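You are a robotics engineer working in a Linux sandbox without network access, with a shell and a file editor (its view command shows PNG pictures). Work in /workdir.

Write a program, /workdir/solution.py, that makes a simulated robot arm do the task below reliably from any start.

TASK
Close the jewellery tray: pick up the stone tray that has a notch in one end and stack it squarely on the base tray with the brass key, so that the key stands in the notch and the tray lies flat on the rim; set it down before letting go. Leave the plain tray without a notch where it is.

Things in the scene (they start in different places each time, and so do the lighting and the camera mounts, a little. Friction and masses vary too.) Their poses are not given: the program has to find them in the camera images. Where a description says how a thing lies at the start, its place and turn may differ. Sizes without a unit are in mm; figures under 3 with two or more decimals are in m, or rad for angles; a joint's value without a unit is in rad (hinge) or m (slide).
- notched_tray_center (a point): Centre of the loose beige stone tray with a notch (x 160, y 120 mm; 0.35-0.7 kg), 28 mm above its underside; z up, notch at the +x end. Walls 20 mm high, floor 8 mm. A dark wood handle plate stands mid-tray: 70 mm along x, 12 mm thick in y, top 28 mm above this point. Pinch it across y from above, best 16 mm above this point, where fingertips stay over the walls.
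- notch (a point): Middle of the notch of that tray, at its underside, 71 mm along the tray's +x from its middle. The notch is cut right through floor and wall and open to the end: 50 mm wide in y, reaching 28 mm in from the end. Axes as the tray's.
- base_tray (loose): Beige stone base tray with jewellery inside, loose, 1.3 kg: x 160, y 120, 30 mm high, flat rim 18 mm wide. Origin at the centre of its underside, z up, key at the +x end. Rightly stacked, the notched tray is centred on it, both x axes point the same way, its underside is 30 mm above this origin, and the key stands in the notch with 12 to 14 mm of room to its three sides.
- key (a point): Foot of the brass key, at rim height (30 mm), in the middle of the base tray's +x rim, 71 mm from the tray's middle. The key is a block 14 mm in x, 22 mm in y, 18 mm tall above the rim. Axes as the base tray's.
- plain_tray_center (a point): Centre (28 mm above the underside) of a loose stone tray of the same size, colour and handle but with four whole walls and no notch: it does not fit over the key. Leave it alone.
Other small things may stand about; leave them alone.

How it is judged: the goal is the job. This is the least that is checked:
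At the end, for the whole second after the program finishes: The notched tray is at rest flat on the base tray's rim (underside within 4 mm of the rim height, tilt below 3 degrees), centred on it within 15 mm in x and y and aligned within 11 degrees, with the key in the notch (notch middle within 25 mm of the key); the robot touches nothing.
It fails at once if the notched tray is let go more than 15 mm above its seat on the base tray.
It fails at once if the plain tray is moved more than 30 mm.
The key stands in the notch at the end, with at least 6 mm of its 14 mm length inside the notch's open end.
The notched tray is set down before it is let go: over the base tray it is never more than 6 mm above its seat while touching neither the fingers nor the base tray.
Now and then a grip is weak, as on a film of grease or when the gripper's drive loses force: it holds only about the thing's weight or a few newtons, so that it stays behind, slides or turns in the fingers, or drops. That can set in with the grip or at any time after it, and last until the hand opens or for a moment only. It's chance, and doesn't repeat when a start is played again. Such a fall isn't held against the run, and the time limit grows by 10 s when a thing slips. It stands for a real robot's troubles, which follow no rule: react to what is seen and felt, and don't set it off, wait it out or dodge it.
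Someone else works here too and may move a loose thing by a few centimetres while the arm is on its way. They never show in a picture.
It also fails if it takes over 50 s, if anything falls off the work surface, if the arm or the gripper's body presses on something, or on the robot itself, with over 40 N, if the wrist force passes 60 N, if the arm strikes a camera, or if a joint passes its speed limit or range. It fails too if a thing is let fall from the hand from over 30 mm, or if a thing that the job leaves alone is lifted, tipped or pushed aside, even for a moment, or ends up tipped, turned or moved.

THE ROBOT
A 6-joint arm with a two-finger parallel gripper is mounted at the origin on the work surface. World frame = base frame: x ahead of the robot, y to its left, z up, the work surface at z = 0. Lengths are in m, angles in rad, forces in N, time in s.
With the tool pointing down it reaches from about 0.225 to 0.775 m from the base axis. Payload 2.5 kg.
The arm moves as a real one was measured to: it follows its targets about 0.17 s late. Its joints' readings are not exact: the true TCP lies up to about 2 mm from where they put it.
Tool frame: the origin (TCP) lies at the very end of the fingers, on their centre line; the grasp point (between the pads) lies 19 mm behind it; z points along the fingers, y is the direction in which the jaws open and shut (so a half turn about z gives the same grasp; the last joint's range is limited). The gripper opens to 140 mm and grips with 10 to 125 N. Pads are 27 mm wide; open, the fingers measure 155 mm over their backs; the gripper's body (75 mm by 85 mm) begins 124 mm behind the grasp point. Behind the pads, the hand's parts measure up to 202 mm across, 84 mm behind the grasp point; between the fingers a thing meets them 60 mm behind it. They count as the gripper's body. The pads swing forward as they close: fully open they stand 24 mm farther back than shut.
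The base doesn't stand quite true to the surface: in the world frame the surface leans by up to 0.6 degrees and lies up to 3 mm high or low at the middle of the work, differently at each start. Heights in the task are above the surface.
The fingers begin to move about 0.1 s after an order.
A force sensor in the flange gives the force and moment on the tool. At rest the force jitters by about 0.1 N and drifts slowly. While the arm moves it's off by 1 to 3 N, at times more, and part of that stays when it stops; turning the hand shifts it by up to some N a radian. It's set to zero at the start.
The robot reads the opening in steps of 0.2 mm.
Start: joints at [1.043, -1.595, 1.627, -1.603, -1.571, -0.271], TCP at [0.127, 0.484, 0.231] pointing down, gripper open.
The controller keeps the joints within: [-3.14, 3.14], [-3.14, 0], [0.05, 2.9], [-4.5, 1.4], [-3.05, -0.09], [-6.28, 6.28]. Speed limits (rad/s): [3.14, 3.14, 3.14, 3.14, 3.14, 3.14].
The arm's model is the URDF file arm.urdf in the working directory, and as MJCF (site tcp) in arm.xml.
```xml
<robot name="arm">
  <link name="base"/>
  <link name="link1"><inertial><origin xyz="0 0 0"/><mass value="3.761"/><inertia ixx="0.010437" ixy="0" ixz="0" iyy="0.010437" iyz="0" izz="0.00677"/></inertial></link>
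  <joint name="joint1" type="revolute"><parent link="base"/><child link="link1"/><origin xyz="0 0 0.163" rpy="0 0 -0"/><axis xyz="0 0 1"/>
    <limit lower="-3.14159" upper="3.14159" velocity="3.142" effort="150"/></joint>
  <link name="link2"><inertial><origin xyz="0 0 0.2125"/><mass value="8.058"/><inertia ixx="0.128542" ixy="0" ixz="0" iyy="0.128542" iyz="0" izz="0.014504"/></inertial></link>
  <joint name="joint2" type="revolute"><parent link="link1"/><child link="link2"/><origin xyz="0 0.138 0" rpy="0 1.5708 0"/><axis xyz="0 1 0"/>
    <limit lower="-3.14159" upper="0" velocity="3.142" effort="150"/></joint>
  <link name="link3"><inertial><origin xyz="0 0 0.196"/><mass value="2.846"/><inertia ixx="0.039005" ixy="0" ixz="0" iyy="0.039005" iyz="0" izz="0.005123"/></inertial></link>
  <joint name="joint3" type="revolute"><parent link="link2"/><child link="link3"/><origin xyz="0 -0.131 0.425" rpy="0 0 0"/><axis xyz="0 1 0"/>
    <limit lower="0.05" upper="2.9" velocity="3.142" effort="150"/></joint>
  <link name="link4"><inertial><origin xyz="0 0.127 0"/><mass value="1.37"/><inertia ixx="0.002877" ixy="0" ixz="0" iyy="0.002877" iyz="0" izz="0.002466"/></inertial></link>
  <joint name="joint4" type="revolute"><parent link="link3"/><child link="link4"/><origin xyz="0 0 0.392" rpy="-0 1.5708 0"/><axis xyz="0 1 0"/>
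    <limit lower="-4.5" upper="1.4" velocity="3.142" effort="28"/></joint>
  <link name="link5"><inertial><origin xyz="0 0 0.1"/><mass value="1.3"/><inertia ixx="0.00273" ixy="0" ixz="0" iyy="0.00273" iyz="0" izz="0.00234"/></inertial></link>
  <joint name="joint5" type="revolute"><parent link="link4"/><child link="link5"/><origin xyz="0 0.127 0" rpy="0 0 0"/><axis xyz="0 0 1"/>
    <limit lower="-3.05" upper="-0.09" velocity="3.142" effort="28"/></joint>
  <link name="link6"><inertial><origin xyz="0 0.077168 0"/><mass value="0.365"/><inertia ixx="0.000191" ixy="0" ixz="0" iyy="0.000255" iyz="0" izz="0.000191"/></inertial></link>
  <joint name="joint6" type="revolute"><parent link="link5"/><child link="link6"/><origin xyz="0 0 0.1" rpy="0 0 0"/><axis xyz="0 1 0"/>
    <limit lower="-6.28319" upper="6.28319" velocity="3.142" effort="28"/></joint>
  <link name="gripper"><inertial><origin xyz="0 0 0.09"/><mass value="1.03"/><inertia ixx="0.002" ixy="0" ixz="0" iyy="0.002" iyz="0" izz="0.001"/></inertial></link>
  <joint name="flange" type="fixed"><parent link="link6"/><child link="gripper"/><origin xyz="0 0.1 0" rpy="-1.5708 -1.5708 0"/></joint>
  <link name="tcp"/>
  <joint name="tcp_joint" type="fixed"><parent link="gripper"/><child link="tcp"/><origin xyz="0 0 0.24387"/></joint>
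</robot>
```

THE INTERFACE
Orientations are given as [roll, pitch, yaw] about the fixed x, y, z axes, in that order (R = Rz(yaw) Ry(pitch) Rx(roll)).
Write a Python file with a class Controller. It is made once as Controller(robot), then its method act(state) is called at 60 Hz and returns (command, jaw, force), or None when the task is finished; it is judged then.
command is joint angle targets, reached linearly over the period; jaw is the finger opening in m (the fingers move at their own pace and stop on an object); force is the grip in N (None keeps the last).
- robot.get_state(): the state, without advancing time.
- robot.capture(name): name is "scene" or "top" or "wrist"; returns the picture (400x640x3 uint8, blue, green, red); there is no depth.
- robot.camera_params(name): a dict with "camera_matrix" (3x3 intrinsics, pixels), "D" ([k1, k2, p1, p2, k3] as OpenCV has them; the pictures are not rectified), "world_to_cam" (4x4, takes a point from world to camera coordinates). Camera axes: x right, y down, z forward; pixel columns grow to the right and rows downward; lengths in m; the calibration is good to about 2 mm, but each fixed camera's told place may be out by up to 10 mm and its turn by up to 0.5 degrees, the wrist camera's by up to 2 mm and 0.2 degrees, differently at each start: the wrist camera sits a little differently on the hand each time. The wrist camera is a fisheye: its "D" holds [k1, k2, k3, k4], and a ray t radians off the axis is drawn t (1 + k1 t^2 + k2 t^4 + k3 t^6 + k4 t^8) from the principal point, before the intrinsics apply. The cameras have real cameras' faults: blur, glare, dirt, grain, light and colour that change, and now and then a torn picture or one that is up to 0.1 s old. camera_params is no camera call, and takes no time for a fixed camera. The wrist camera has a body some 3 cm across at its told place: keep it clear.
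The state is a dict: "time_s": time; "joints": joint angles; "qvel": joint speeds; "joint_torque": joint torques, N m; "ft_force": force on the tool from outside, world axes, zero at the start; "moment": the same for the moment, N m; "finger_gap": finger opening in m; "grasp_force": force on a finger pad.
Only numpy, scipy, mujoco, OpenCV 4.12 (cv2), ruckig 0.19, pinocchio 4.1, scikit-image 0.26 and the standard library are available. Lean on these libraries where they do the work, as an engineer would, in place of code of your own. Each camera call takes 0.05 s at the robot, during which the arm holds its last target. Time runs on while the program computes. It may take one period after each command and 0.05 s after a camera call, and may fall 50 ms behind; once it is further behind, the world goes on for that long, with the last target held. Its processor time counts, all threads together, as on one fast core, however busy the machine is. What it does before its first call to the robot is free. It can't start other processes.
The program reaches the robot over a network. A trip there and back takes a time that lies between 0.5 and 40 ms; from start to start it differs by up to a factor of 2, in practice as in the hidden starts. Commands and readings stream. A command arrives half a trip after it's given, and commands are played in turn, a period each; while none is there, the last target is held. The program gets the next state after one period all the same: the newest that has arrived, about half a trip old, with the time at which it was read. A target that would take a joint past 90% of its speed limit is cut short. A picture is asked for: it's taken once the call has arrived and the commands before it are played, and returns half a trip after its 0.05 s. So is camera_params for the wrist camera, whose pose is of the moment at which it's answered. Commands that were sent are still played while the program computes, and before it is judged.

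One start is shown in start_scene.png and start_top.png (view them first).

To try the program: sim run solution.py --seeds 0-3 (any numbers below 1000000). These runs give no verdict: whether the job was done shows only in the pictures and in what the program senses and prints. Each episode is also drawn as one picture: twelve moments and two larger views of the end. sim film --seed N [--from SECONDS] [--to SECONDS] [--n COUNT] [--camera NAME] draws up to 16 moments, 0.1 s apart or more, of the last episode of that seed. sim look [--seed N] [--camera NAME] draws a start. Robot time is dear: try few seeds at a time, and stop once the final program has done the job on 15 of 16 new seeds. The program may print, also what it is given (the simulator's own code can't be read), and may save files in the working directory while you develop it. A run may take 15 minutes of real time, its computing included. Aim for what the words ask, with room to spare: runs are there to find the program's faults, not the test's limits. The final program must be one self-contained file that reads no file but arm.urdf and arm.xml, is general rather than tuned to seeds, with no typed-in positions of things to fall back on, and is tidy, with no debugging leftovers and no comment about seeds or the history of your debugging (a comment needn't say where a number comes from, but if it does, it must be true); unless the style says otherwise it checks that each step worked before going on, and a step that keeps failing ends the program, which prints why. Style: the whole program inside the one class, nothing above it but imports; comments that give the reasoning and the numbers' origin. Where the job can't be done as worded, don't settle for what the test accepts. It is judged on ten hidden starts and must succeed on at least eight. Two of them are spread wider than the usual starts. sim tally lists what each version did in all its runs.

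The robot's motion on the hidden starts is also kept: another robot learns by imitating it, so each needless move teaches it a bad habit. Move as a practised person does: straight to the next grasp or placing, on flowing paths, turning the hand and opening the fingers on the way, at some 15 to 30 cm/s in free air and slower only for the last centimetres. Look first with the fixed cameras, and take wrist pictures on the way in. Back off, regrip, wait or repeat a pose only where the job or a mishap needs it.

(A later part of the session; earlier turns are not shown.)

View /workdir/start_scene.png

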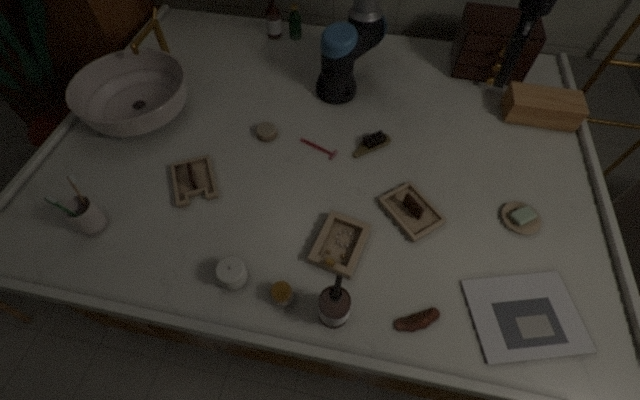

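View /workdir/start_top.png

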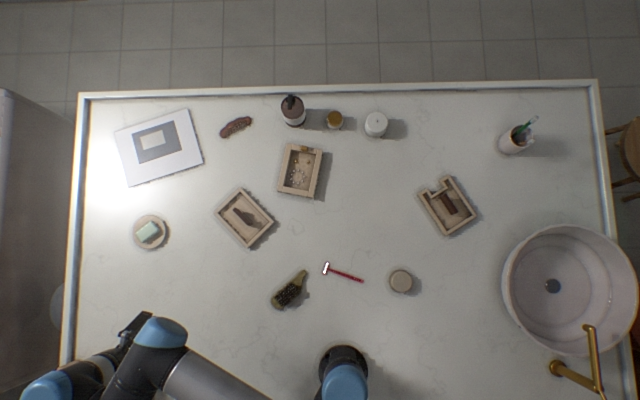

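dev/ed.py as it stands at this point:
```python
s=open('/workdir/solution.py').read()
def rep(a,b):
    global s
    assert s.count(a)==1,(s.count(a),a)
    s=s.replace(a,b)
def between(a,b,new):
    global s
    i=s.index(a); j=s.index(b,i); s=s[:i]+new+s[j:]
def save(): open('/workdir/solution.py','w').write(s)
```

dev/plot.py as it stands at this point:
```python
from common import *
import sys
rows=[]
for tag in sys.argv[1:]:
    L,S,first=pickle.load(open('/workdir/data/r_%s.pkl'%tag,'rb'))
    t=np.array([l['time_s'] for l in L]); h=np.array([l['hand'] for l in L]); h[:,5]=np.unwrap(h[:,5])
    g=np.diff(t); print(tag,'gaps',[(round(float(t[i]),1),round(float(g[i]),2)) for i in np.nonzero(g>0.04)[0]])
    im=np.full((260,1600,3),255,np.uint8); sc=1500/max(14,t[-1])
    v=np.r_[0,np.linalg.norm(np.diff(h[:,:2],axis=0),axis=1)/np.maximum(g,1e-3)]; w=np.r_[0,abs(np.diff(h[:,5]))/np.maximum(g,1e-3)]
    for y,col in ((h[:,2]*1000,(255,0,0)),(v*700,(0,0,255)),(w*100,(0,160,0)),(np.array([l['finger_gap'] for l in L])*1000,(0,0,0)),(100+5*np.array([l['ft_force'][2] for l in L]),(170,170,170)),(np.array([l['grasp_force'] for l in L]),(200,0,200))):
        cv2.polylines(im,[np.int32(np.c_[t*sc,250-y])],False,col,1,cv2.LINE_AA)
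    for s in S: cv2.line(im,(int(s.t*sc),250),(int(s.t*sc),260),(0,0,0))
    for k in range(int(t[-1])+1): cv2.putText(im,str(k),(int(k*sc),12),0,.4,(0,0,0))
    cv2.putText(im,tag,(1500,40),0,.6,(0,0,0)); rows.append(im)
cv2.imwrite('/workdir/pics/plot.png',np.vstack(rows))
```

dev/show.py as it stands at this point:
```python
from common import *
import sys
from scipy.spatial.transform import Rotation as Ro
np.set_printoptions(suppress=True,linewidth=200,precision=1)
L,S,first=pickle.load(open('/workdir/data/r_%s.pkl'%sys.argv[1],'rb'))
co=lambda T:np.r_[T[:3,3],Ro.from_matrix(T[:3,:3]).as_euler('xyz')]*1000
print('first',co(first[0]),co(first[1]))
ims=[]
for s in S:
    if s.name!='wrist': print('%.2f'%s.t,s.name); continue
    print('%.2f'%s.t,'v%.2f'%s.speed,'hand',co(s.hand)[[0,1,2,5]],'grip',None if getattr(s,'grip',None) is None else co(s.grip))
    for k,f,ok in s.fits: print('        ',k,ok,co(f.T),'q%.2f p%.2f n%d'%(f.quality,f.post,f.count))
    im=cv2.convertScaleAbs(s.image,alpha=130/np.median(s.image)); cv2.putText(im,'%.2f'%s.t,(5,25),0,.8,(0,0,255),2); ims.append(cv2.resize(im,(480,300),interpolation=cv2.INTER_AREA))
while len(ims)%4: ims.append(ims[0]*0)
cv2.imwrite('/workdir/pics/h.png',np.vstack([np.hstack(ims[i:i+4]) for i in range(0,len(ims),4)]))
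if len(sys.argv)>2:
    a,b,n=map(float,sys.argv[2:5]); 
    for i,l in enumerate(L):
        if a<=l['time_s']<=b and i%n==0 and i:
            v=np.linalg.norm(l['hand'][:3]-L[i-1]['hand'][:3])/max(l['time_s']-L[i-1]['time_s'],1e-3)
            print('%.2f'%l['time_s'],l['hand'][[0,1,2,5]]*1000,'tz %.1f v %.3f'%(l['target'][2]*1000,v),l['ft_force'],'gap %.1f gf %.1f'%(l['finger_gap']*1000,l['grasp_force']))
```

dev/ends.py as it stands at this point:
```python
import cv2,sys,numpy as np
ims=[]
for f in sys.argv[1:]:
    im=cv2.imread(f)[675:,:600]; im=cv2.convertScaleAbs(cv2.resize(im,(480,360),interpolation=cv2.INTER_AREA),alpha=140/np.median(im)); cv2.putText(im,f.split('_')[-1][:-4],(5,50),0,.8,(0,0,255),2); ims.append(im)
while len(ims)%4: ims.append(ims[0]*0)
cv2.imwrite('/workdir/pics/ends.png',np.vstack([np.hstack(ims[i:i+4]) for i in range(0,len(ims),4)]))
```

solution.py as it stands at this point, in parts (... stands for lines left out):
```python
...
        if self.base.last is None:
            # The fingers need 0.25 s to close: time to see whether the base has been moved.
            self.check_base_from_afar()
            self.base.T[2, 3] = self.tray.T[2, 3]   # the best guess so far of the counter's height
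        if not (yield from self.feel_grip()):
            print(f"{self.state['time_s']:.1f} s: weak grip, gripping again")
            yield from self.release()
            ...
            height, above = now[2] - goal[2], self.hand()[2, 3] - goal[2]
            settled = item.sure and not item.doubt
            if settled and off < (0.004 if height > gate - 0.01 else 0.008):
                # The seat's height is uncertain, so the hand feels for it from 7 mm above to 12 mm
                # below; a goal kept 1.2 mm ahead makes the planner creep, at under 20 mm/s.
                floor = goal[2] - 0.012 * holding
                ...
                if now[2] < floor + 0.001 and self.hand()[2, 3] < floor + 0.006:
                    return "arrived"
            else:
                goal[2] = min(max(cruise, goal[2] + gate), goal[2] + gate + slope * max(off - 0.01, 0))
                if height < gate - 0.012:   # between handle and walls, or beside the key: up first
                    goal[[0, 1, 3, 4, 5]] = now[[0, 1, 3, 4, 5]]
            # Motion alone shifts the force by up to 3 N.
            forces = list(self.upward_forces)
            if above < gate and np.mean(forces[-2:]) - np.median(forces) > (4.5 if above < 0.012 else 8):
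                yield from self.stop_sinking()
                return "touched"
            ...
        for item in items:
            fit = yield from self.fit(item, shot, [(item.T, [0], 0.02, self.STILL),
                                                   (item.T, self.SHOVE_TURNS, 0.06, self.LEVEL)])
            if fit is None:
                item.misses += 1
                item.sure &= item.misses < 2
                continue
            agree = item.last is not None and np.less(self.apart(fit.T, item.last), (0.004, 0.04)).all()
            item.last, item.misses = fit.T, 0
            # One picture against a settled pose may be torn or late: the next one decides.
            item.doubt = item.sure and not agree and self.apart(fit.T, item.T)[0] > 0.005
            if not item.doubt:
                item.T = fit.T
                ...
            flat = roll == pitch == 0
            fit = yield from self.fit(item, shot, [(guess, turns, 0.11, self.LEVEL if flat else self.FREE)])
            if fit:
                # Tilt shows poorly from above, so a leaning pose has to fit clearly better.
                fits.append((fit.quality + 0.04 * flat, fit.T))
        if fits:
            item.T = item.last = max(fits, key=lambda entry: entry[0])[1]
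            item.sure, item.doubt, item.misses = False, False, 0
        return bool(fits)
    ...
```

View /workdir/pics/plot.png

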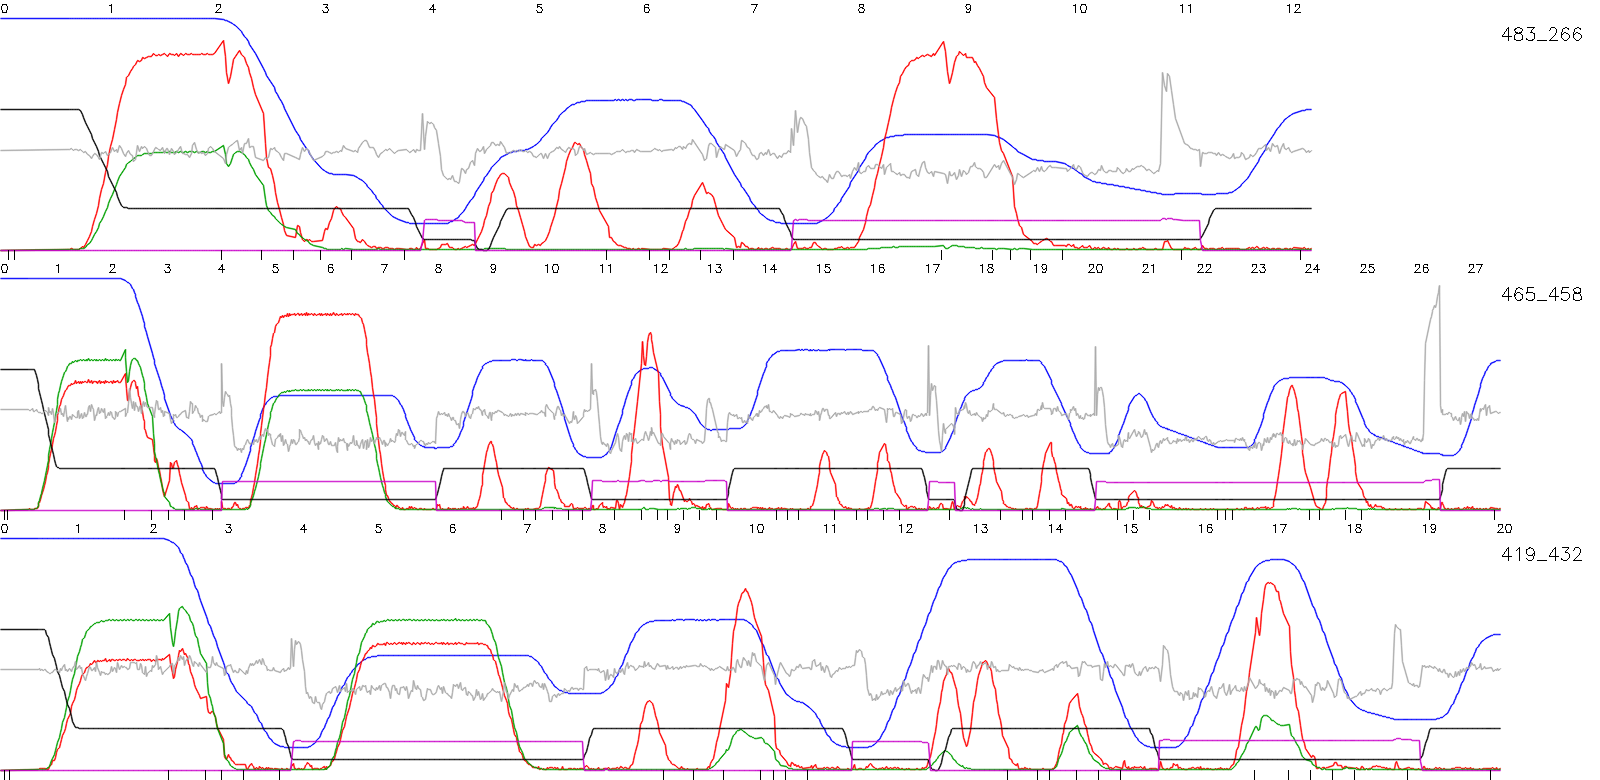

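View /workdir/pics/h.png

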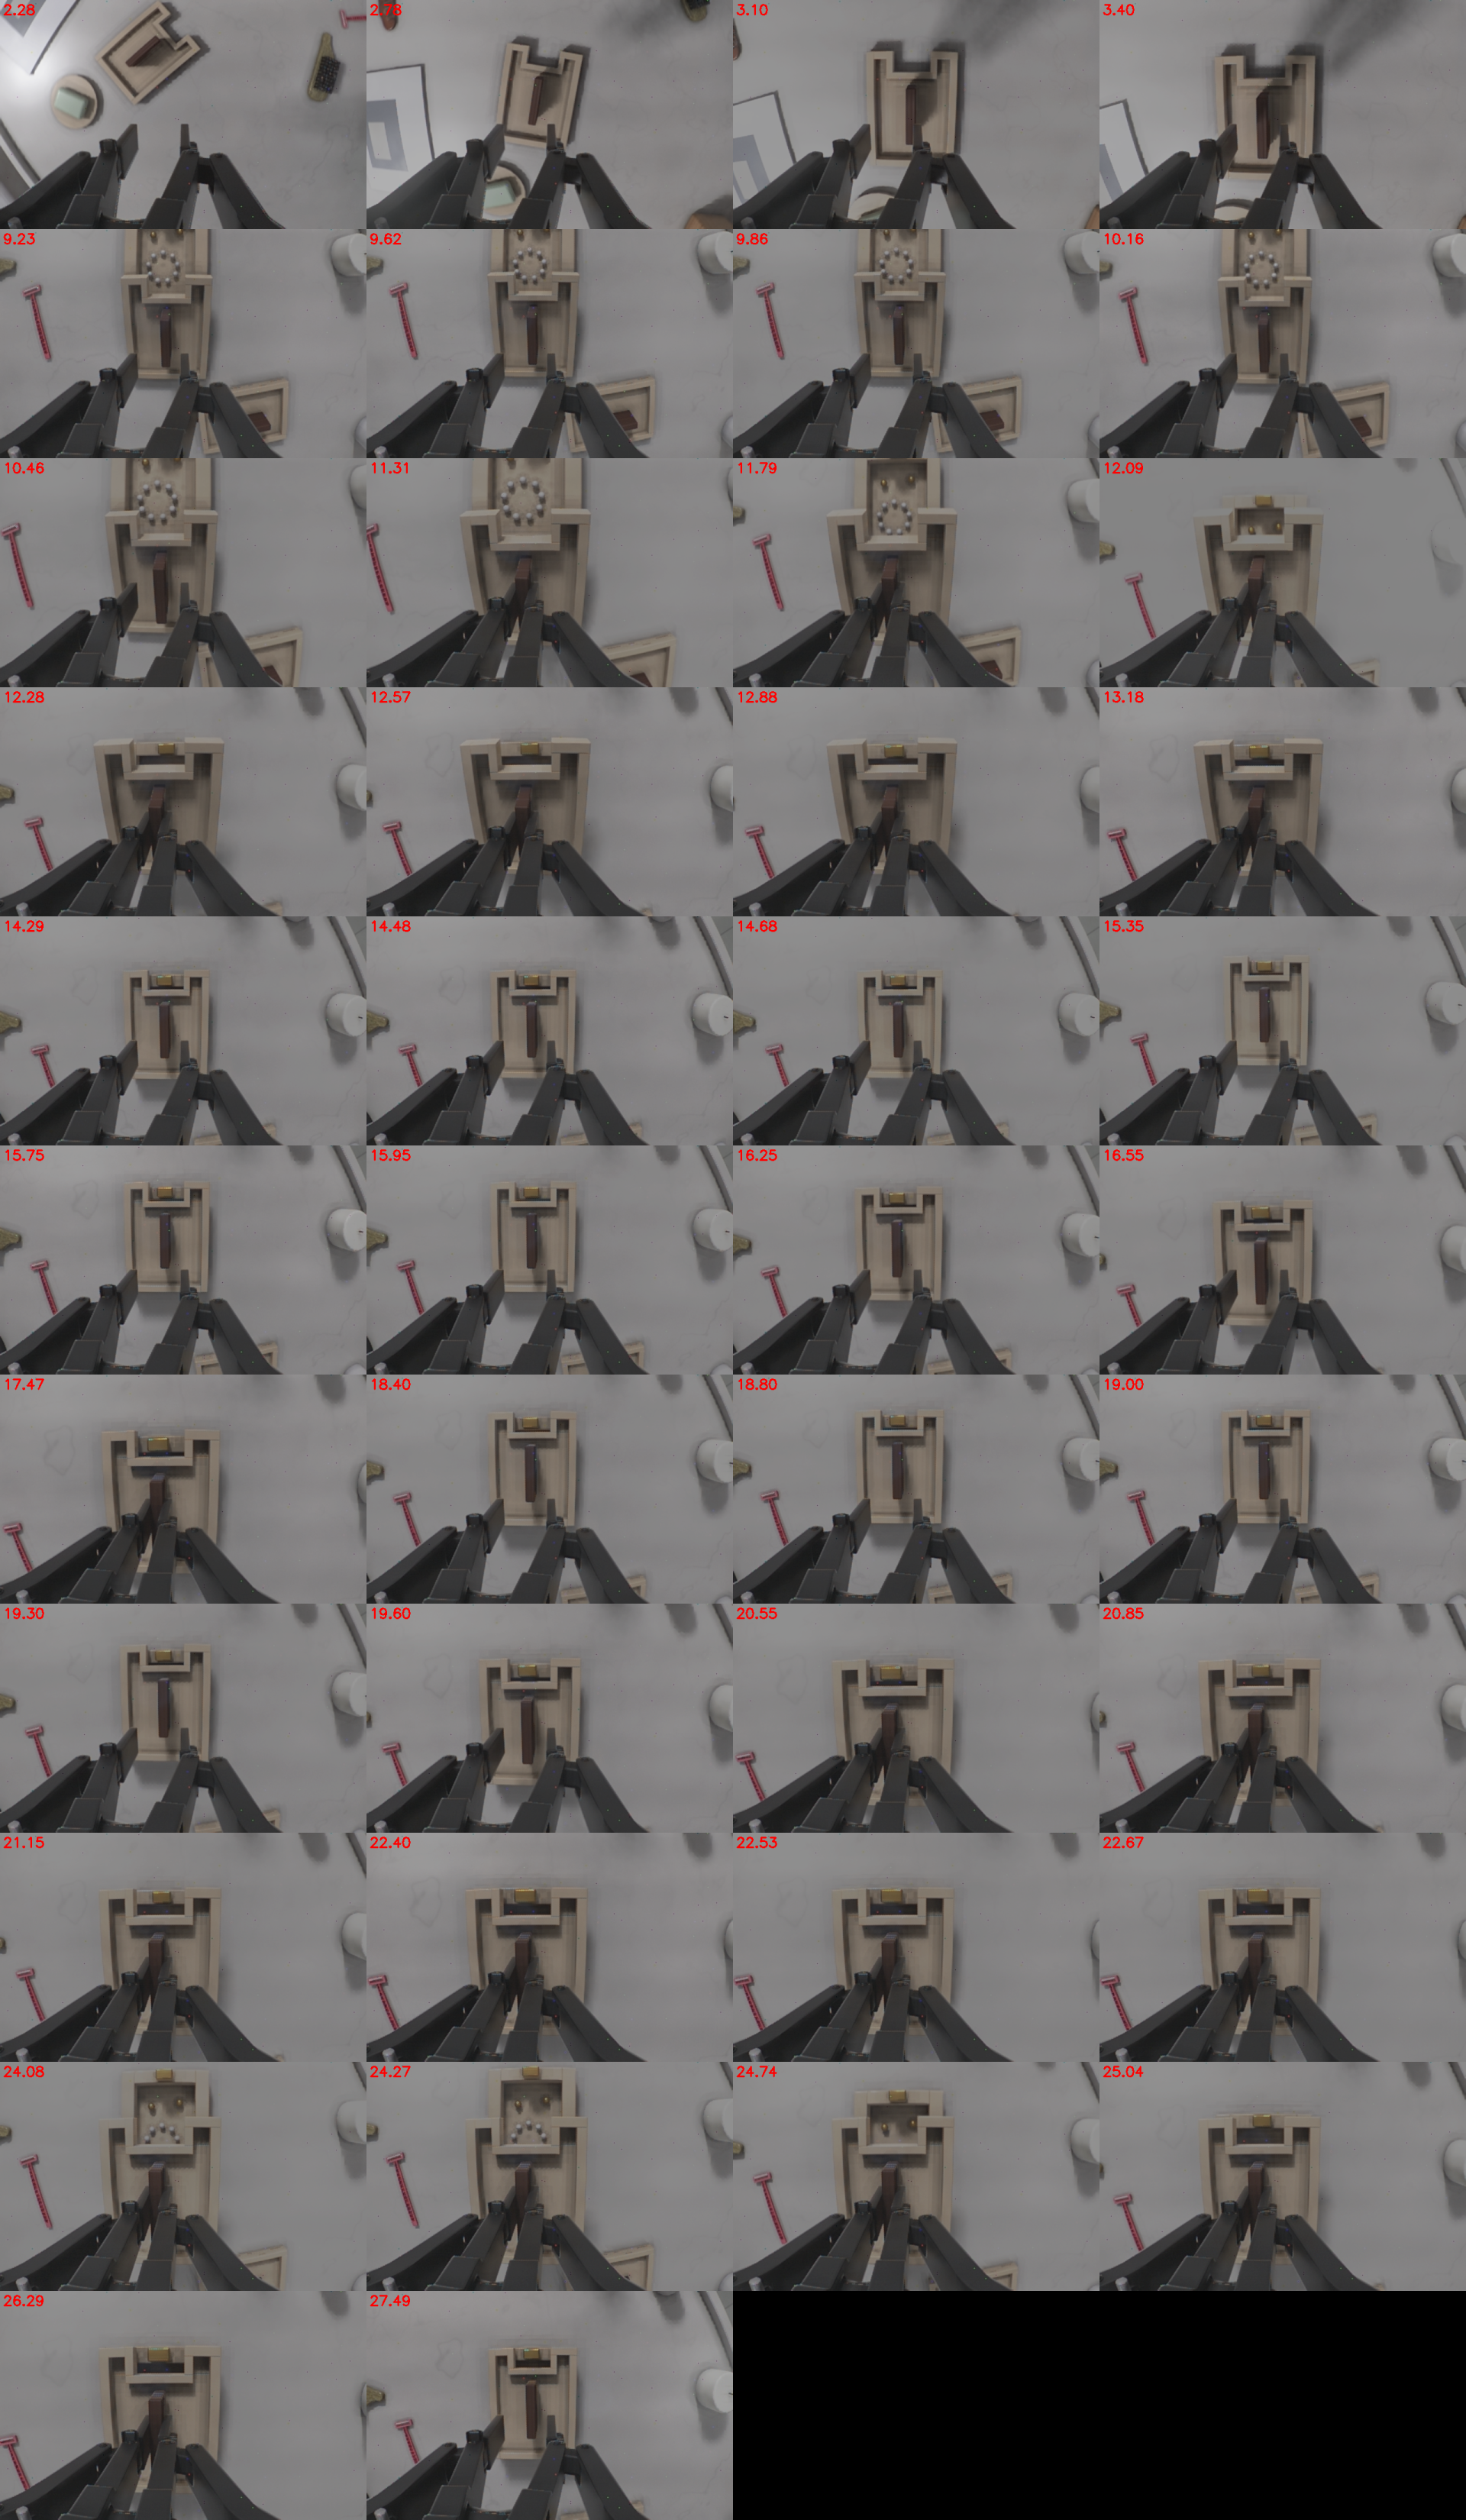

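```bash
cd /workdir/dev; python3 - <<'E'
from ed import *
rep("""            self.base.T[2, 3] = self.tray.T[2, 3]   # the best guess so far of the counter's height
""","""            if abs(self.tray.T[2, 3]) < 0.008:  # on the counter: the best guess yet of its height
                self.base.T[2, 3] = self.tray.T[2, 3]
""")
rep("""            if fit:
                # Tilt shows poorly from above, so a leaning pose has to fit clearly better.
                fits.append((fit.quality + 0.04 * flat, fit.T))
""","""            if fit is None:
                continue
            # Tilt shows poorly from above. So a flat pose is preferred, but only if something
            # bears it: it is at the guessed height and, on the base, has its middle over it.
            over_base = (abs((np.linalg.inv(self.base.T) @ fit.T)[:2, 3]) < [0.08, 0.06]).all()
            if not flat or abs(fit.T[2, 3] - guess[2, 3]) < 0.008 and (z == 0 or over_base):
                fits.append((fit.quality + 0.04 * flat, fit.T))
""")
between("                # The seat's height is uncertain","            else:\n                goal[2] = min(max(cruise","""                # The seat's height is uncertain, so the hand feels for it from 7 mm above to 15 mm
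                # below; a goal kept 1.2 mm ahead makes the planner creep, at under 20 mm/s.
                floor, near = (goal[2] - 0.015, 0.002) if holding else (goal[2], 0.006)
                if holding:
                    goal[2] = np.clip(now[2] - 0.0012, floor, goal[2] + 0.007)
                if now[2] < floor + 0.001 and self.hand()[2, 3] < floor + near:
                    return "arrived"
""")
rep("""            # Motion alone shifts the force by up to 3 N.
""","""            # Motion alone shifts the force by up to 3 N. Higher up the limit is wider, so that a
            # tray that hangs askew and lands on one end is pressed level.
""")
rep("(4.5 if above < 0.012 else 8)","(4.5 if above < 0.008 else 12)")
save()
E
cd ..; (cat solution.py dev/wrap.py dev/inj2.py; echo "MODES={'48_26':(-.01,.08,.006),'46_45':(-.11,0.0,.006)}") > dev/fault.py; sim run dev/fault.py --seeds 8,9; cd dev;  python3 plot.py 483_266 465_458; python3 show.py 483_266 | tail -42 | head -24;  python3 show.py 465_458 | tail -42 | head -24; python3 ends.py $(ls -t ../pics/film_* | head -2)
```

View /workdir/pics/plot.png

```bash
cd /workdir; sed -n 1,480p solution.py
```

```text
seed 8: ran (14.69 s, 0.44 s of it while the program computed)
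  peaks (forces smoothed over 0.04 s; joint_speed as a share of its limit): {'wrist_N': 8.49, 'joint_speed': 0.19}; upsets: ['notched_tray was moved 16 mm at 2.4 s']
  printed:
    6.5 s: test: left leaning
    483_266 err mm/mrad [-0.7 -0.4 -3.6  0.1 -0.1  2.3] heldq 0.62 Fmax 19 pics 19 zmax held 0.115 base-first [-9.  6. -9.]
seed 9: ran (16.65 s, 0.43 s of it while the program computed)
  peaks (forces smoothed over 0.04 s; joint_speed as a share of its limit): {'wrist_N': 18.95, 'joint_speed': 0.56}; upsets: ['notched_tray was moved 22 mm at 2.7 s']
  printed:
    8.0 s: test: left leaning
    465_458 err mm/mrad [ -0.7   3.2   2.   -1.4  -0.6 -40. ] heldq 0.72 Fmax 23 pics 20 zmax held 0.115 base-first [-1. -5. 57.]
seed 8 drawn, picture: /workdir/pics/film_37_8.png
seed 9 drawn, picture: /workdir/pics/film_37_9.png
2 run
483_266 gaps [(0.0, 0.58), (1.9, 0.08), (2.3, 0.07), (2.6, 0.08), (2.9, 0.08), (3.2, 0.07), (3.7, 0.07), (7.7, 0.08), (8.1, 0.08), (8.3, 0.07), (8.8, 0.07), (9.1, 0.08), (10.0, 0.08), (10.5, 0.07), (10.8, 0.08), (11.1, 0.08), (12.1, 0.08), (13.2, 0.08)]
465_458 gaps [(0.0, 0.58), (2.3, 0.08), (2.8, 0.08), (3.1, 0.08), (3.4, 0.08), (3.9, 0.08), (9.3, 0.08), (9.7, 0.07), (9.9, 0.08), (10.4, 0.08), (10.7, 0.08), (11.2, 0.08), (11.9, 0.08), (12.4, 0.08), (12.6, 0.08), (12.8, 0.08), (13.1, 0.08), (14.0, 0.08), (15.2, 0.08)]
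2.38 v0.20 hand [450.6 288.3 195.9  -7.4] grip None
         tray True [ 473.3  272.6    1.4   -0.    -0.  -161.1] q0.88 p0.96 n291
2.68 v0.02 hand [ 478.6  274.4  135.6 -125.7] grip None
         tray True [ 483.2  285.3    1.     0.1   -0.  -160. ] q0.79 p0.43 n229
2.93 v0.01 hand [ 474.2  273.    89.2 -157.2] grip None
         tray True [ 483.   285.4    0.7    0.1   -0.  -158.9] q0.78 p0.33 n221
3.23 v0.03 hand [ 480.9  282.4   75.9 -159.8] grip None
         tray True [ 483.2  285.9    0.7    0.2   -0.1 -157.9] q0.79 p0.31 n209
3.72 scene
7.80 v0.03 hand [ 579.9   74.4  149.9 -114.2] grip None
         tray True [ 611.   120.    -9.5   -0.5    0.  -114.5] q0.77 p0.90 n300
         tray False [609.3 101.5  30.7  -0.   -0.  -19.8] q0.40 p0.40 n240
         tray False [605.4 104.5  37.9 224.9 230.1 -42.5] q0.43 p0.44 n247
         tray True [ 612.   124.2  -20.4  190.4    9.8 -100.2] q0.64 p0.62 n281
         tray True [ 610.9  118.8  -10.1  -49.1    9.2 -108.6] q0.79 p0.89 n302
         tray True [ 609.5  114.1    8.3 -210.5   16.7 -120.3] q0.81 p0.93 n286
         tray True [ 609.6  113.6    9.9 -222.1    4.9 -121.3] q0.81 p0.93 n285
         tray True [ 610.   114.     7.9 -212.4  -17.1 -122.5] q0.83 p0.94 n298
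         tray True [ 611.7  118.5   -9.8  -50.9  -59.8 -124.2] q0.81 p0.92 n312
         tray True [ 611.4  117.    -3.2  114.7  -66.3 -126.9] q0.59 p0.60 n268
8.20 v0.00 hand [ 576.    74.8  150.  -114.3] grip None
         tray True [ 610.5  113.9    8.1 -212.3  -17.1 -123.3] q0.81 p0.95 n293
         base True [ 596.4   -3.6    0.5   -0.     0.  -118.6] q0.79 p0.90 n184
8.36 v0.00 hand [ 575.9   74.8  150.  -114.4] grip None
         tray True [  440.    442.1     1.7    -0.2    -0.  -1465. ] q0.88 p0.93 n267
3.17 v0.05 hand [  457.1   451.6   106.7 -1460.1] grip None
         tray True [  440.6   442.5     1.4    -0.2    -0.  -1465.9] q0.87 p0.93 n232
3.48 v0.02 hand [  442.4   443.6    77.9 -1465.7] grip None
         tray True [  440.8   442.6     0.8    -0.2     0.  -1469. ] q0.82 p0.93 n212
3.99 scene
9.32 v0.04 hand [ 469.4 -154.   149.8  989.7] grip None
         tray False [ 478.8 -136.1    8.2    0.2   -0.  1068.4] q0.52 p0.71 n244
         tray True [ 481.6 -136.    28.2    0.1   -0.1 1000.8] q0.65 p0.75 n247
         tray True [ 482.2 -131.5   25.1  173.  -240.7  989.6] q0.67 p0.58 n270
         tray True [ 478.2 -137.2   25.2  168.3 -189.4  980.9] q0.63 p0.63 n260
         tray True [ 480.5 -137.2   23.2    9.1 -244.6  982.5] q0.66 p0.79 n268
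         tray True [ 484.7 -133.9   29.1 -118.  -179.7  978.6] q0.61 p0.44 n300
         tray True [ 482.9 -135.8   26.8  -81.6 -253.4  980. ] q0.69 p0.46 n262
         tray True [ 484.8 -131.1   24.3    3.5 -293.7  981.5] q0.71 p0.81 n278
         tray True [ 482.6 -134.1   24.3   10.7 -283.   983.7] q0.75 p0.82 n272
         tray True [ 482.6 -131.1   25.1  165.5 -265.7  985.7] q0.68 p0.56 n268
9.72 v0.00 hand [ 467.  -157.1  150.   989.9] grip None
         tray True [ 484.4 -131.7   24.6   10.7 -283.   984.3] q0.69 p0.82 n285
         base False [543.7 -40.    0.9   0.1  -0.  981.7] q0.84 p0.00 n48
9.95 v0.00 hand [ 466.9 -157.1  150.   990. ] grip None
         tray True [ 482.7 -134.2   24.4   10.8 -283.   983.4] q0.75 p0.87 n278
10.45 v0.03 hand [ 471.1 -150.9  122.   988.2] grip None
         tray True [ 482.1 -134.9   24.5   10.8 -283.   982.1] q0.71 p0.77 n244
```

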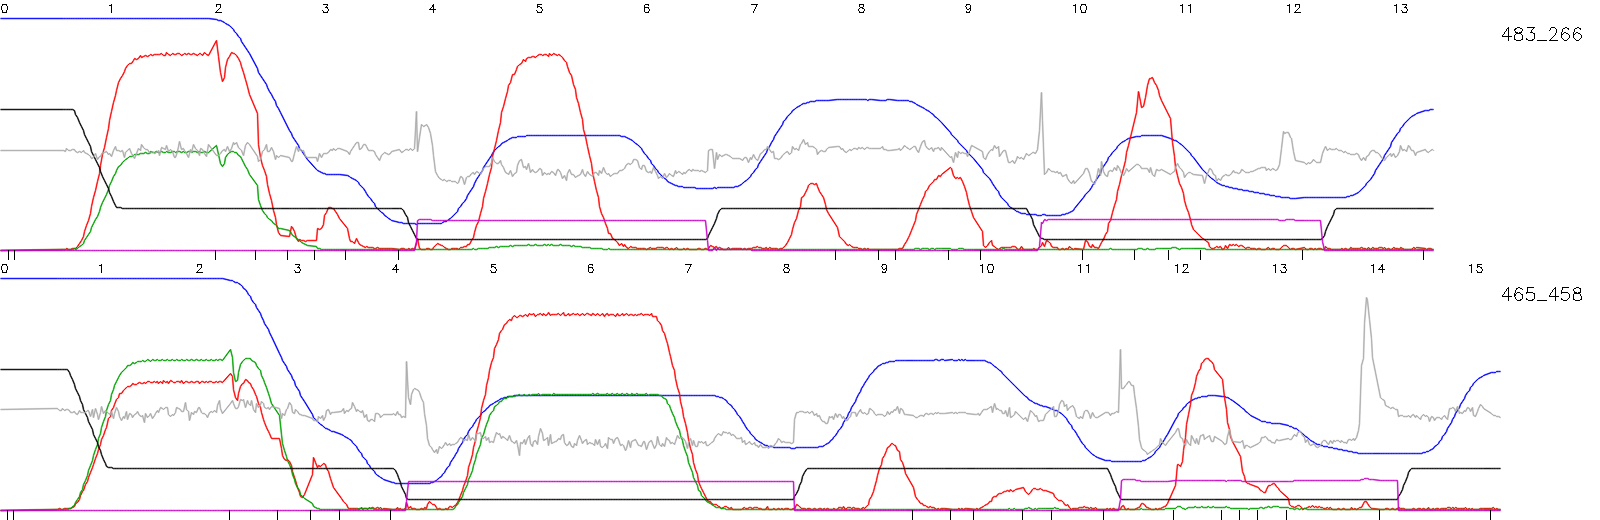

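```text
import itertools
from collections import deque
from types import SimpleNamespace

import cv2
import mujoco
import numpy as np
import ruckig
from scipy import fft
from scipy.interpolate import CubicHermiteSpline
from scipy.spatial.transform import Rotation
from skimage.feature import peak_local_max


class Controller:
    """Stacks the notched tray on the base tray.

    The fixed cameras tell the three trays apart and place them to within 2 cm; the wrist
    camera, on the way in, to about 1 mm. All of it is done by matching the trays' known edges.
    The handle is always taken with the notch on the wrist camera's side of the hand: the held
    tray hides the base, and only so can the key be watched through the notch while it goes down.

    Poses are 4x4 matrices. The "hand" frame is the TCP frame turned half about x, so that z is
    up and x points to the camera's side, as the held tray's axes do. Steps are generators that
    yield once per control period.
    """

    PERIOD = 1 / 60
    PINCH = 0.025       # fingertips over the underside: 28 + 16 (advised pinch) - 19 (grasp point)
    SEAT = 0.030        # height of the base's rim
    OPENING = 0.042     # the 12 mm handle and 15 mm a side; keeps the hand slim among the clutter
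    GRIP = 28.0         # N, four times the heaviest tray's weight; more would only harden a knock
    HIGH_CARRY = 0.19   # underside: clears the tallest thing near the trays, a dispenser of some 17 cm
    LOW_CARRY = 0.09    # underside: clears key (48) and handles (56) even after a 30 mm slide
    SPEED = 0.28        # m/s in free air
    SHOVE_TURNS = np.radians(np.arange(-20, 21, 5))     # tried for a tray that may have been moved
    CHANCE = 0.25       # an edge point counts for a pose only if it matches better than this
    GOOD = 0.55         # a real tray's mean match is mostly 0.65 to 0.9, other things' below 0.4
    # How far a guessed pose may be out (m, rad): for a tray that has not moved, one that has
    # moved but lies level, and one that may lie anyhow.
    STILL = (0.02, 0.02, 0.002, 0.002, 0.002, 0.01)
    LEVEL = (0.02, 0.02, 0.004, 0.002, 0.002, 0.1)
    FREE = (0.02, 0.02, 0.03, 0.3, 0.3, 0.2)

    class Mishap(Exception):
        """The tray is not where it should be and not held: it has to be picked up again."""

    class Failure(Exception):
        """A step keeps failing, and the program ends."""

    def __init__(self, robot):
        cv2.setNumThreads(1)
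        self.model = mujoco.MjModel.from_xml_path("arm.xml")
        self.data = mujoco.MjData(self.model)
        self.shapes = {kind: self.build_shape(kind) for kind in ("notched", "plain", "base")}
        self.robot = robot
        self.state = robot.get_state()
        self.q, self.jaw = np.array(self.state["joints"]), self.state["finger_gap"]
        self.cameras = {name: robot.camera_params(name) for name in ("top", "scene", "wrist")}
        # Asked once, at rest; from here on the wrist camera's pose follows from the joints.
        self.hand_to_cam = self.cameras["wrist"]["world_to_cam"] @ self.hand()
        # Height is planned apart from the rest, so that rising, crossing and sinking overlap.
        # Limits are gentle, for a heavy thing pinched by its handle: (x, y, roll, pitch, yaw), z.
        start = self.coords(self.hand())
        self.across = self.planner(start[[0, 1, 3, 4, 5]], [0.7, 0.7, 2, 2, 3.5])
        self.upward = self.planner(start[2:3], [0.9])
        self.upward[1].max_velocity = [0.2]
        self.upward_forces = deque(maxlen=45)
        self.grip = None    # the tray's pose in the hand frame while it is held
        self.script = self.run()

    def act(self, state):
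        self.state = state
        self.upward_forces.append(state["ft_force"][2])
        try:
            if state["time_s"] > 48:
                raise self.Failure("the 50 s are nearly over")
            next(self.script)
        except self.Failure as reason:
            print("Giving up:", reason)
            return None
        except StopIteration:
            return None
        return self.q, self.jaw, self.GRIP

    # ------------------------------------------------------------------- the job

    def run(self):
        self.first_look()
        for attempt in range(5):
            try:
                if attempt:
                    yield from self.find_tray_again()
                if not attempt or not self.is_stacked():
                    yield from self.pick()
                    yield from self.lift()
                    yield from self.place()
                yield from self.withdraw()
                return
            except self.Mishap as reason:
                print(f"{self.state['time_s']:.1f} s: {reason}")
        raise self.Failure("the tray is not stacked after five tries")

    def first_look(self):
        for attempt in range(4):
            found = self.survey()
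            # Finding the plain tray as well shows that the two look-alikes were told apart.
            if "notched" in found and "base" in found and ("plain" in found or attempt > 1):
                self.tray, self.base = (self.item(kind, found[kind].T) for kind in ("notched", "base"))
                self.clutter = self.find_clutter(found)
                in_scene = found["base"].fits[1]
                self.base_in_scene = in_scene.T if in_scene.quality > self.GOOD else None
                return
        raise self.Failure(f"the fixed cameras show only these trays: {list(found)}")

    def pick(self):
        """Go to the handle, opening and turning on the way, and pinch it."""
        def aim():
            return self.tray.T @ self.pose((0, 0, self.PINCH))

        self.jaw = self.OPENING
        # The gate leaves 15 mm between the fingertips and the handle's top, 31 mm over the pinch.
        outcome = yield from self.approach(self.tray, aim, cruise=self.hand()[2, 3], gate=0.046)
        if outcome != "arrived":
            raise self.Mishap(f"reaching for the handle: {outcome}")
        self.jaw = 0.0
        yield
        if self.base.last is None:
            # The fingers need 0.25 s to close: time to see whether the base has been moved.
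            self.check_base_from_afar()
            if abs(self.tray.T[2, 3]) < 0.008:  # on the counter: the best guess yet of its height
                self.base.T[2, 3] = self.tray.T[2, 3]
        if not (yield from self.feel_grip()):
            print(f"{self.state['time_s']:.1f} s: weak grip, gripping again")
            yield from self.release()
            self.jaw = 0.0
            if not (yield from self.feel_grip()):
                raise self.Mishap("no firm grip on the handle")
        self.grip, self.last_felt = np.linalg.inv(self.hand()) @ self.tray.T, self.tray.T

    def feel_grip(self):
        """Wait for the fingers to close; whether they then press firmly on 12 mm of handle."""
        deadline = self.state["time_s"] + 0.5
        while self.state["time_s"] < deadline:
            if self.state["grasp_force"] > 0.6 * self.GRIP and 0.007 < self.state["finger_gap"] < 0.016:
                return True
            yield
        return False

    def lift(self):
        """Start upward; the carry joins in when the rise is far enough along to clear the rest."""
        goal = self.target()
        start, goal[2] = goal[2], max(self.carry_height(self.seat()), goal[2] + 0.05)
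        # The last 50 mm of the rise take no longer than the first 15 mm across.
        while self.target()[2] < max(start + 0.02, goal[2] - 0.06):
            self.check_held()
            yield from self.step(goal)

    def place(self):
        """Carry the tray over the base and lower it until it rests there."""
        def aim():
            return self.seat() @ np.linalg.inv(self.grip)

        self.base.sure = False
        for _ in range(4):
            # The gate leaves 12 mm between the underside and the top of the 18 mm key.
            outcome = yield from self.approach(self.base, aim, self.carry_height(self.seat()), gate=0.03)
            if outcome != "out of sight":
                yield from self.settle(0.1)
                if (yield from self.see_stacked(self.base)):
                    return
                outcome += ", but the tray is not seated"
            print(f"{self.state['time_s']:.1f} s: setting down: {outcome}")
            yield from self.find_base_again()
        raise self.Failure("the tray cannot be seated on the base")

    def withdraw(self):
        """Let go, rise clear, and see that the tray has stayed in its seat."""
        yield from self.release()
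        goal = self.target()
        goal[2] = max(goal[2], self.seat()[2, 3] + 0.11)
        yield from self.move(goal)
        if not (yield from self.see_stacked(self.tray, self.base)):
            raise self.Mishap("the tray does not lie in its seat")

    def release(self):
        self.jaw, self.grip = self.OPENING, None
        deadline = self.state["time_s"] + 1
        while self.state["finger_gap"] < 0.022:
            if self.state["time_s"] > deadline:
                raise self.Failure("the fingers do not open")
            yield from self.step(self.target())

    def seat(self):
        """The pose that the tray is to have."""
        return self.base.T @ self.pose((0, 0, self.SEAT))

    def see_stacked(self, *items):
        """Look whether the tray is in its seat; one bad picture is no reason to move it again."""
        for _ in range(3):
            yield from self.look(*items)
            if self.is_stacked():
                return True
        return False

    def is_stacked(self):
        """Whether the last picture has the tray flat in its seat, to half the key's 12 mm of room."""
        error = self.coords(np.linalg.inv(self.seat()) @ self.tray.T)
        # Heights are known to some 4 mm; a tray caught on the key is 18 mm high or 7 degrees off.
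        return (not any(item.misses or item.doubt for item in (self.tray, self.base))
                and (abs(error) < [0.006, 0.006, 0.01, 0.07, 0.07, 0.07]).all())

    def check_held(self):
        # Fingers that close well past the handle's 12 mm, or feel nothing with no tray in sight.
        if self.state["finger_gap"] < 0.007 or self.state["grasp_force"] < 0.5 and self.tray.misses > 1:
            self.tray.T = self.last_felt
            raise self.Mishap("the tray has left the fingers")
        if self.state["grasp_force"] > 0.5:
            self.last_felt = self.hand() @ self.grip

    def carry_height(self, destination):
        """Hand height for a carry: low, so that a slip does no harm, unless things stand in the way."""
        start, end = self.coords(self.hand() @ self.grip), self.coords(destination)
        end[5] = self.nearest_yaw(end)
        swept = np.zeros(len(self.clutter), bool)
        for c in np.linspace(start, end, 20):
            T = self.pose(c[:3], (0, 0, c[5]))
            # The tray's half sizes and 20 mm for the fixed camera's error.
            swept |= (abs((self.clutter - T[:2, 3]) @ T[:2, :2]) < [0.10, 0.08]).all(1)
        underside = self.HIGH_CARRY if swept.sum() > 8 else self.LOW_CARRY
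        return self.base.T[2, 3] + underside + self.PINCH

    def find_tray_again(self):
        """After a mishap: open, rise, and find the tray however it has come to lie."""
        if self.target()[2] < self.hand()[2, 3]:
            yield from self.stop_sinking()
        yield from self.release()
        goal = self.target()
        goal[2] = max(goal[2], 0.15)
        while self.hand()[2, 3] < 0.10:
            yield from self.step(goal)
        for _ in range(3):
            # From 30 mm behind its middle the fingers hide little of the tray.
            goal[:2] = self.tray.T[:2, 3] - 0.03 * self.hand()[:2, 0]
            goal[3:5] = 0
            yield from self.move(goal)
            if (yield from self.look_widely(self.tray)):
                yield from self.look(self.tray, self.base)
                return
            goal[2] = 0.25
            found = self.survey()
            if "notched" in found:
                self.tray.T = found["notched"].T
        raise self.Failure("the notched tray cannot be found")

    def find_base_again(self):
        """Draw the held tray back by 70 mm, which uncovers the base's key end, and look."""
        for _ in range(3):
            aside = self.seat() @ self.pose((-0.07, 0, 0))
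            height = self.carry_height(aside)
            while self.hand()[2, 3] < height - 0.04:
                self.check_held()
                yield from self.step(np.r_[self.target()[:2], height, self.target()[3:]])
            goal = self.coords(aside @ np.linalg.inv(self.grip))
            goal[2], goal[5] = height, self.nearest_yaw(goal)
            yield from self.move(goal)
            if (yield from self.look_widely(self.base)):
                return
            found = self.survey()
            if "base" in found:
                self.base.T = found["base"].T
        raise self.Failure("the base tray cannot be found")

    # -------------------------------------------------------------------- motion

    def hand(self, joints=None):
        """The hand's pose for these joint angles, by default the measured ones."""
        self.data.qpos[:] = self.state["joints"] if joints is None else joints
        mujoco.mj_kinematics(self.model, self.data)
        site, T = self.data.site("tcp"), np.eye(4)
        T[:3, :3], T[:3, 3] = site.xmat.reshape(3, 3) * [1, -1, -1], site.xpos
        return T

    def planner(self, position, acceleration):
        n = len(position)
        wish = ruckig.InputParameter(n)
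        wish.current_position = position
        wish.max_acceleration, wish.max_jerk = acceleration, 10 * np.array(acceleration)
        wish.synchronization = ruckig.Synchronization.Phase     # straight lines
        return ruckig.Ruckig(n, self.PERIOD), wish, ruckig.OutputParameter(n)

    def target(self):
        """The commanded hand pose as (x, y, z, roll, pitch, yaw)."""
        return np.insert(self.across[1].current_position, 2, self.upward[1].current_position)

    def nearest_yaw(self, goal):
        """The goal's yaw, give or take whole turns: the shortest turn that the last joint allows."""
        now = self.target()
        yaws = goal[5] + 2 * np.pi * np.arange(-2, 3)
        # With the tool pointing down, the last joint makes up the first one's swing less the turn.
        swing = np.arctan2(goal[1], goal[0]) - np.arctan2(now[1], now[0])
        yaws = yaws[abs(self.q[5] + swing - (yaws - now[5])) < 5.9]
        return yaws[abs(yaws - now[5]).argmin()]

    def step(self, goal, periods=1):
        """One command toward a goal (x, y, z, roll, pitch, yaw), worth this many periods of the plan."""
        wish = self.across[1]
        if not np.allclose(wish.target_position, np.delete(goal, 2), rtol=0, atol=1e-6):
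            # The planner limits each axis; scaled so, the speed along the line is SPEED.
            way = abs(goal[:2] - self.target()[:2]) + 1e-6
            wish.max_velocity = [self.SPEED * way.max() / np.linalg.norm(way)] * 2 + [0.6, 0.6, 1.5]
            wish.target_position = np.delete(goal, 2)
        self.upward[1].target_position = goal[2:3]
        for generator, wish, result in [self.across, self.upward] * periods:
            generator.update(wish, result)
            result.pass_to_input(wish)
        target = self.target()
        T, jacobian = self.pose(target[:3], target[3:]), np.zeros((6, 6))
        for _ in range(2):  # Newton's method, from the last period's solution
            now = self.hand(self.q)
            mujoco.mj_comPos(self.model, self.data)
            mujoco.mj_jacSite(self.model, self.data, jacobian[:3], jacobian[3:], self.model.site("tcp").id)
            turn = Rotation.from_matrix(T[:3, :3] @ now[:3, :3].T).as_rotvec()
            self.q = self.q + np.linalg.solve(jacobian, np.r_[T[:3, 3] - now[:3, 3], turn])
        low, high = self.model.jnt_range.T
        if (self.q < low).any() or (self.q > high).any():
            raise self.Failure("the goal is out of the arm's reach")
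        yield

    def move(self, goal):
        """Go to a goal and wait until the arm, which follows late, has all but caught up."""
        while abs(self.target() - goal).max() > 1e-4 or np.linalg.norm(self.hand()[:3, 3] - goal[:3]) > 0.005:
            if self.grip is not None:
                self.check_held()
            yield from self.step(goal)

    def settle(self, seconds):
        for _ in range(round(seconds / self.PERIOD)):
            yield

    def stop_sinking(self):
        """Take the target back to where the hand is: it runs 0.17 s ahead and would press on."""
        wish = self.upward[1]
        wish.current_position = [self.hand()[2, 3]]
        wish.current_velocity = wish.current_acceleration = [0.0]
        yield from self.step(self.target())

    def approach(self, item, aim, cruise, gate):
        """Fly down a funnel to the hand pose aim(), watching the item that it depends on.

        The hand sinks as it closes in, but passes the gate (a height over the aim) only when it
        is in line and two pictures agree. Holding the tray, it goes on down until it feels the
        base. Returns "arrived", "touched" or "out of sight".
        """
        holding = self.grip is not None
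        # A high carry is over things that stand close by, so its funnel is steep.
        slope = 4 if holding and cruise - aim()[2, 3] > 0.1 else 1
        looking, last_look, hurry, waiting = None, -1.0, 0, 0
        while True:
            if holding:
                self.check_held()
            now, goal = self.target(), self.coords(aim())
            goal[5] = self.nearest_yaw(goal)
            # Turns count by what they move the tray's ends, 80 mm out.
            off = np.linalg.norm(goal[:2] - now[:2]) + 0.08 * np.linalg.norm(goal[3:] - now[3:])
            height, above = now[2] - goal[2], self.hand()[2, 3] - goal[2]
            settled = item.sure and not item.doubt
            if settled and off < (0.004 if height > gate - 0.01 else 0.008):
                # The seat's height is uncertain, so the hand feels for it from 7 mm above to 15 mm
                # below; a goal kept 1.2 mm ahead makes the planner creep, at under 20 mm/s.
                floor, near = (goal[2] - 0.015, 0.002) if holding else (goal[2], 0.006)
                if holding:
                    goal[2] = np.clip(now[2] - 0.0012, floor, goal[2] + 0.007)
                if now[2] < floor + 0.001 and self.hand()[2, 3] < floor + near:
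                    return "arrived"
            else:
                goal[2] = min(max(cruise, goal[2] + gate), goal[2] + gate + slope * max(off - 0.01, 0))
                if height < gate - 0.012:   # between handle and walls, or beside the key: up first
                    goal[[0, 1, 3, 4, 5]] = now[[0, 1, 3, 4, 5]]
            # Motion alone shifts the force by up to 3 N. Higher up the limit is wider, so that a
            # tray that hangs askew and lands on one end is pressed level.
            forces = list(self.upward_forces)
            if above < gate and np.mean(forces[-2:]) - np.median(forces) > (4.5 if above < 0.008 else 12):
                yield from self.stop_sinking()
                return "touched"
            # Pictures are taken only when of use: with the item near, and not in the last
            # centimetres, where touch has to be quick.
            pause = 0.45 if off > 0.015 else 0.25 if settled or height > gate + 0.03 else 0.12
            if looking is None and off < 0.14 and (above > gate - 0.008 or not settled) \
                    and self.state["time_s"] > last_look + pause:
                waiting = waiting + 1 if off < 0.01 and not settled else 0
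                if waiting > 7 or waiting > 3 and item.misses > 2:
                    return "out of sight"
                # A picture holds the targets for about four periods. Two are gained before it
                # and two after, and the arm's own lag smooths out the rest.
                for _ in range(2):
                    yield from self.step(goal, 2)
                looking, last_look, hurry = self.look(item), self.state["time_s"], 2
            if looking is not None and next(looking, "done") == "done":
                looking = None
            yield from self.step(goal, 2 if hurry > 0 else 1)
            hurry -= 1

    # ------------------------------------------------------------------ tracking

    def item(self, kind, T):
        """A tray being followed: sure once two wrist pictures in a row agree on its pose."""
        return SimpleNamespace(shape=self.shapes[kind], T=T, last=None, sure=False, doubt=False, misses=0)

    def shoot(self, name):
        camera, before = self.cameras[name], self.robot.get_state()
        shot = SimpleNamespace(image=self.robot.capture(name), K=camera["camera_matrix"],
                               D=camera["D"], world_to_cam=camera["world_to_cam"], hidden=[])
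        self.state = after = self.robot.get_state()
        if name == "wrist":
            # The picture dates from the start of the call's 50 ms, or a few ms before, going by
            # fits of a still tray from the moving arm.
            path = CubicHermiteSpline(*([s[key] for s in (before, after)]
                                        for key in ("time_s", "joints", "qvel")))
            shot.hand = self.hand(path(after["time_s"] - 0.055))
            shot.world_to_cam = self.hand_to_cam @ np.linalg.inv(shot.hand)
            shot.speed = (self.apart(self.hand(before["joints"]), self.hand())[0]
                          / (after["time_s"] - before["time_s"]))
            # Boxes round the two pads and their linkage, sized from wrist pictures.
            y = after["finger_gap"] / 2
            shot.hidden = [self.corners(shot.hand, box) for box in (
                ((-0.014, 0.014), (y, y + 0.01), (0, 0.065)),
                ((-0.014, 0.014), (-y - 0.01, -y), (0, 0.065)),
                ((-0.05, 0.02), (-y - 0.035, y + 0.035), (0.06, 0.14)))]
        return shot

    def wrist_shot(self):
        """A wrist picture; a held tray is measured in it, since it may have slid in the fingers.

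        Its tilt is not: with half the tray hidden that would be out by several degrees, and a
        tray that has swung about the pinch swings back when it is pressed on the rim.
        """
        shot = self.shoot("wrist")
        if self.grip is not None:
            shape, T = self.tray.shape, shot.hand @ self.grip
            view = self.rectify(shot, T[:3, 3], T[2, 3] + shape.rim, (180, 180), 0.00125, shot.hidden)
            fit = self.refine(view, shape, T, self.LEVEL)
            slid = max((self.refine(view, shape, self.pose((0, 0, -drop)) @ T, self.LEVEL)
                        for drop in (0.01, 0.02)), key=lambda fit: fit.match)
            if slid.match > 1.15 * fit.match:
                fit = slid
            self.tray.misses += 1
            if fit.quality > self.GOOD:
                self.grip, self.tray.misses = np.linalg.inv(shot.hand) @ fit.T, 0
            self.tray.T = shot.hand @ self.grip
        return shot

    def hiding(self, item, shot):
        """What hides an item in a wrist picture: the fingers and, for the base, the notched tray."""
        if item is self.tray:
            return shot.hidden
        return shot.hidden + [self.corners(self.tray.T, box) for box in (
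            ((-0.08, 0.052), (-0.06, 0.06), (0, 0.02)), ((0.052, 0.08), (0.025, 0.06), (0, 0.02)),
            ((0.052, 0.08), (-0.06, -0.025), (0, 0.02)), self.tray.shape.post)]

    def fit(self, item, shot, guesses):
        """The best fit of an item in a wrist picture, or None if it is not there.

        A guess is (pose, turns to try, reach, slack). A later guess has to match clearly better
        than an earlier one, since the little that shows through the notch fits many poses.
        The work is spread over several periods, so that it does not hold up the arm.
        """
        hidden, best = self.hiding(item, shot), None
        size = fft.next_fast_len(int(2 * (0.115 + guesses[-1][2]) / 0.003), real=True)
        T = guesses[0][0]
        coarse = self.rectify(shot, T[:3, 3], T[2, 3] + item.shape.rim, (size, size), 0.003, hidden)
        for guess, turns, reach, slack in guesses:
            yield
            _, T = self.search(coarse, item.shape, [self.turned(guess, turn) for turn in turns], reach)
            yield
            view = self.rectify(shot, T[:3, 3], coarse.z, (180, 180), 0.00125, hidden)
            fit = self.refine(view, item.shape, T, slack)
            # A few edges could be any tray's: it takes a good part of the outline, or the key.
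            enough = fit.count > 80 or item is self.base and fit.post > self.GOOD and fit.count > 20
            better = best is None or fit.match > 1.1 * best.match + 4 and fit.quality > best.quality - 0.08
```

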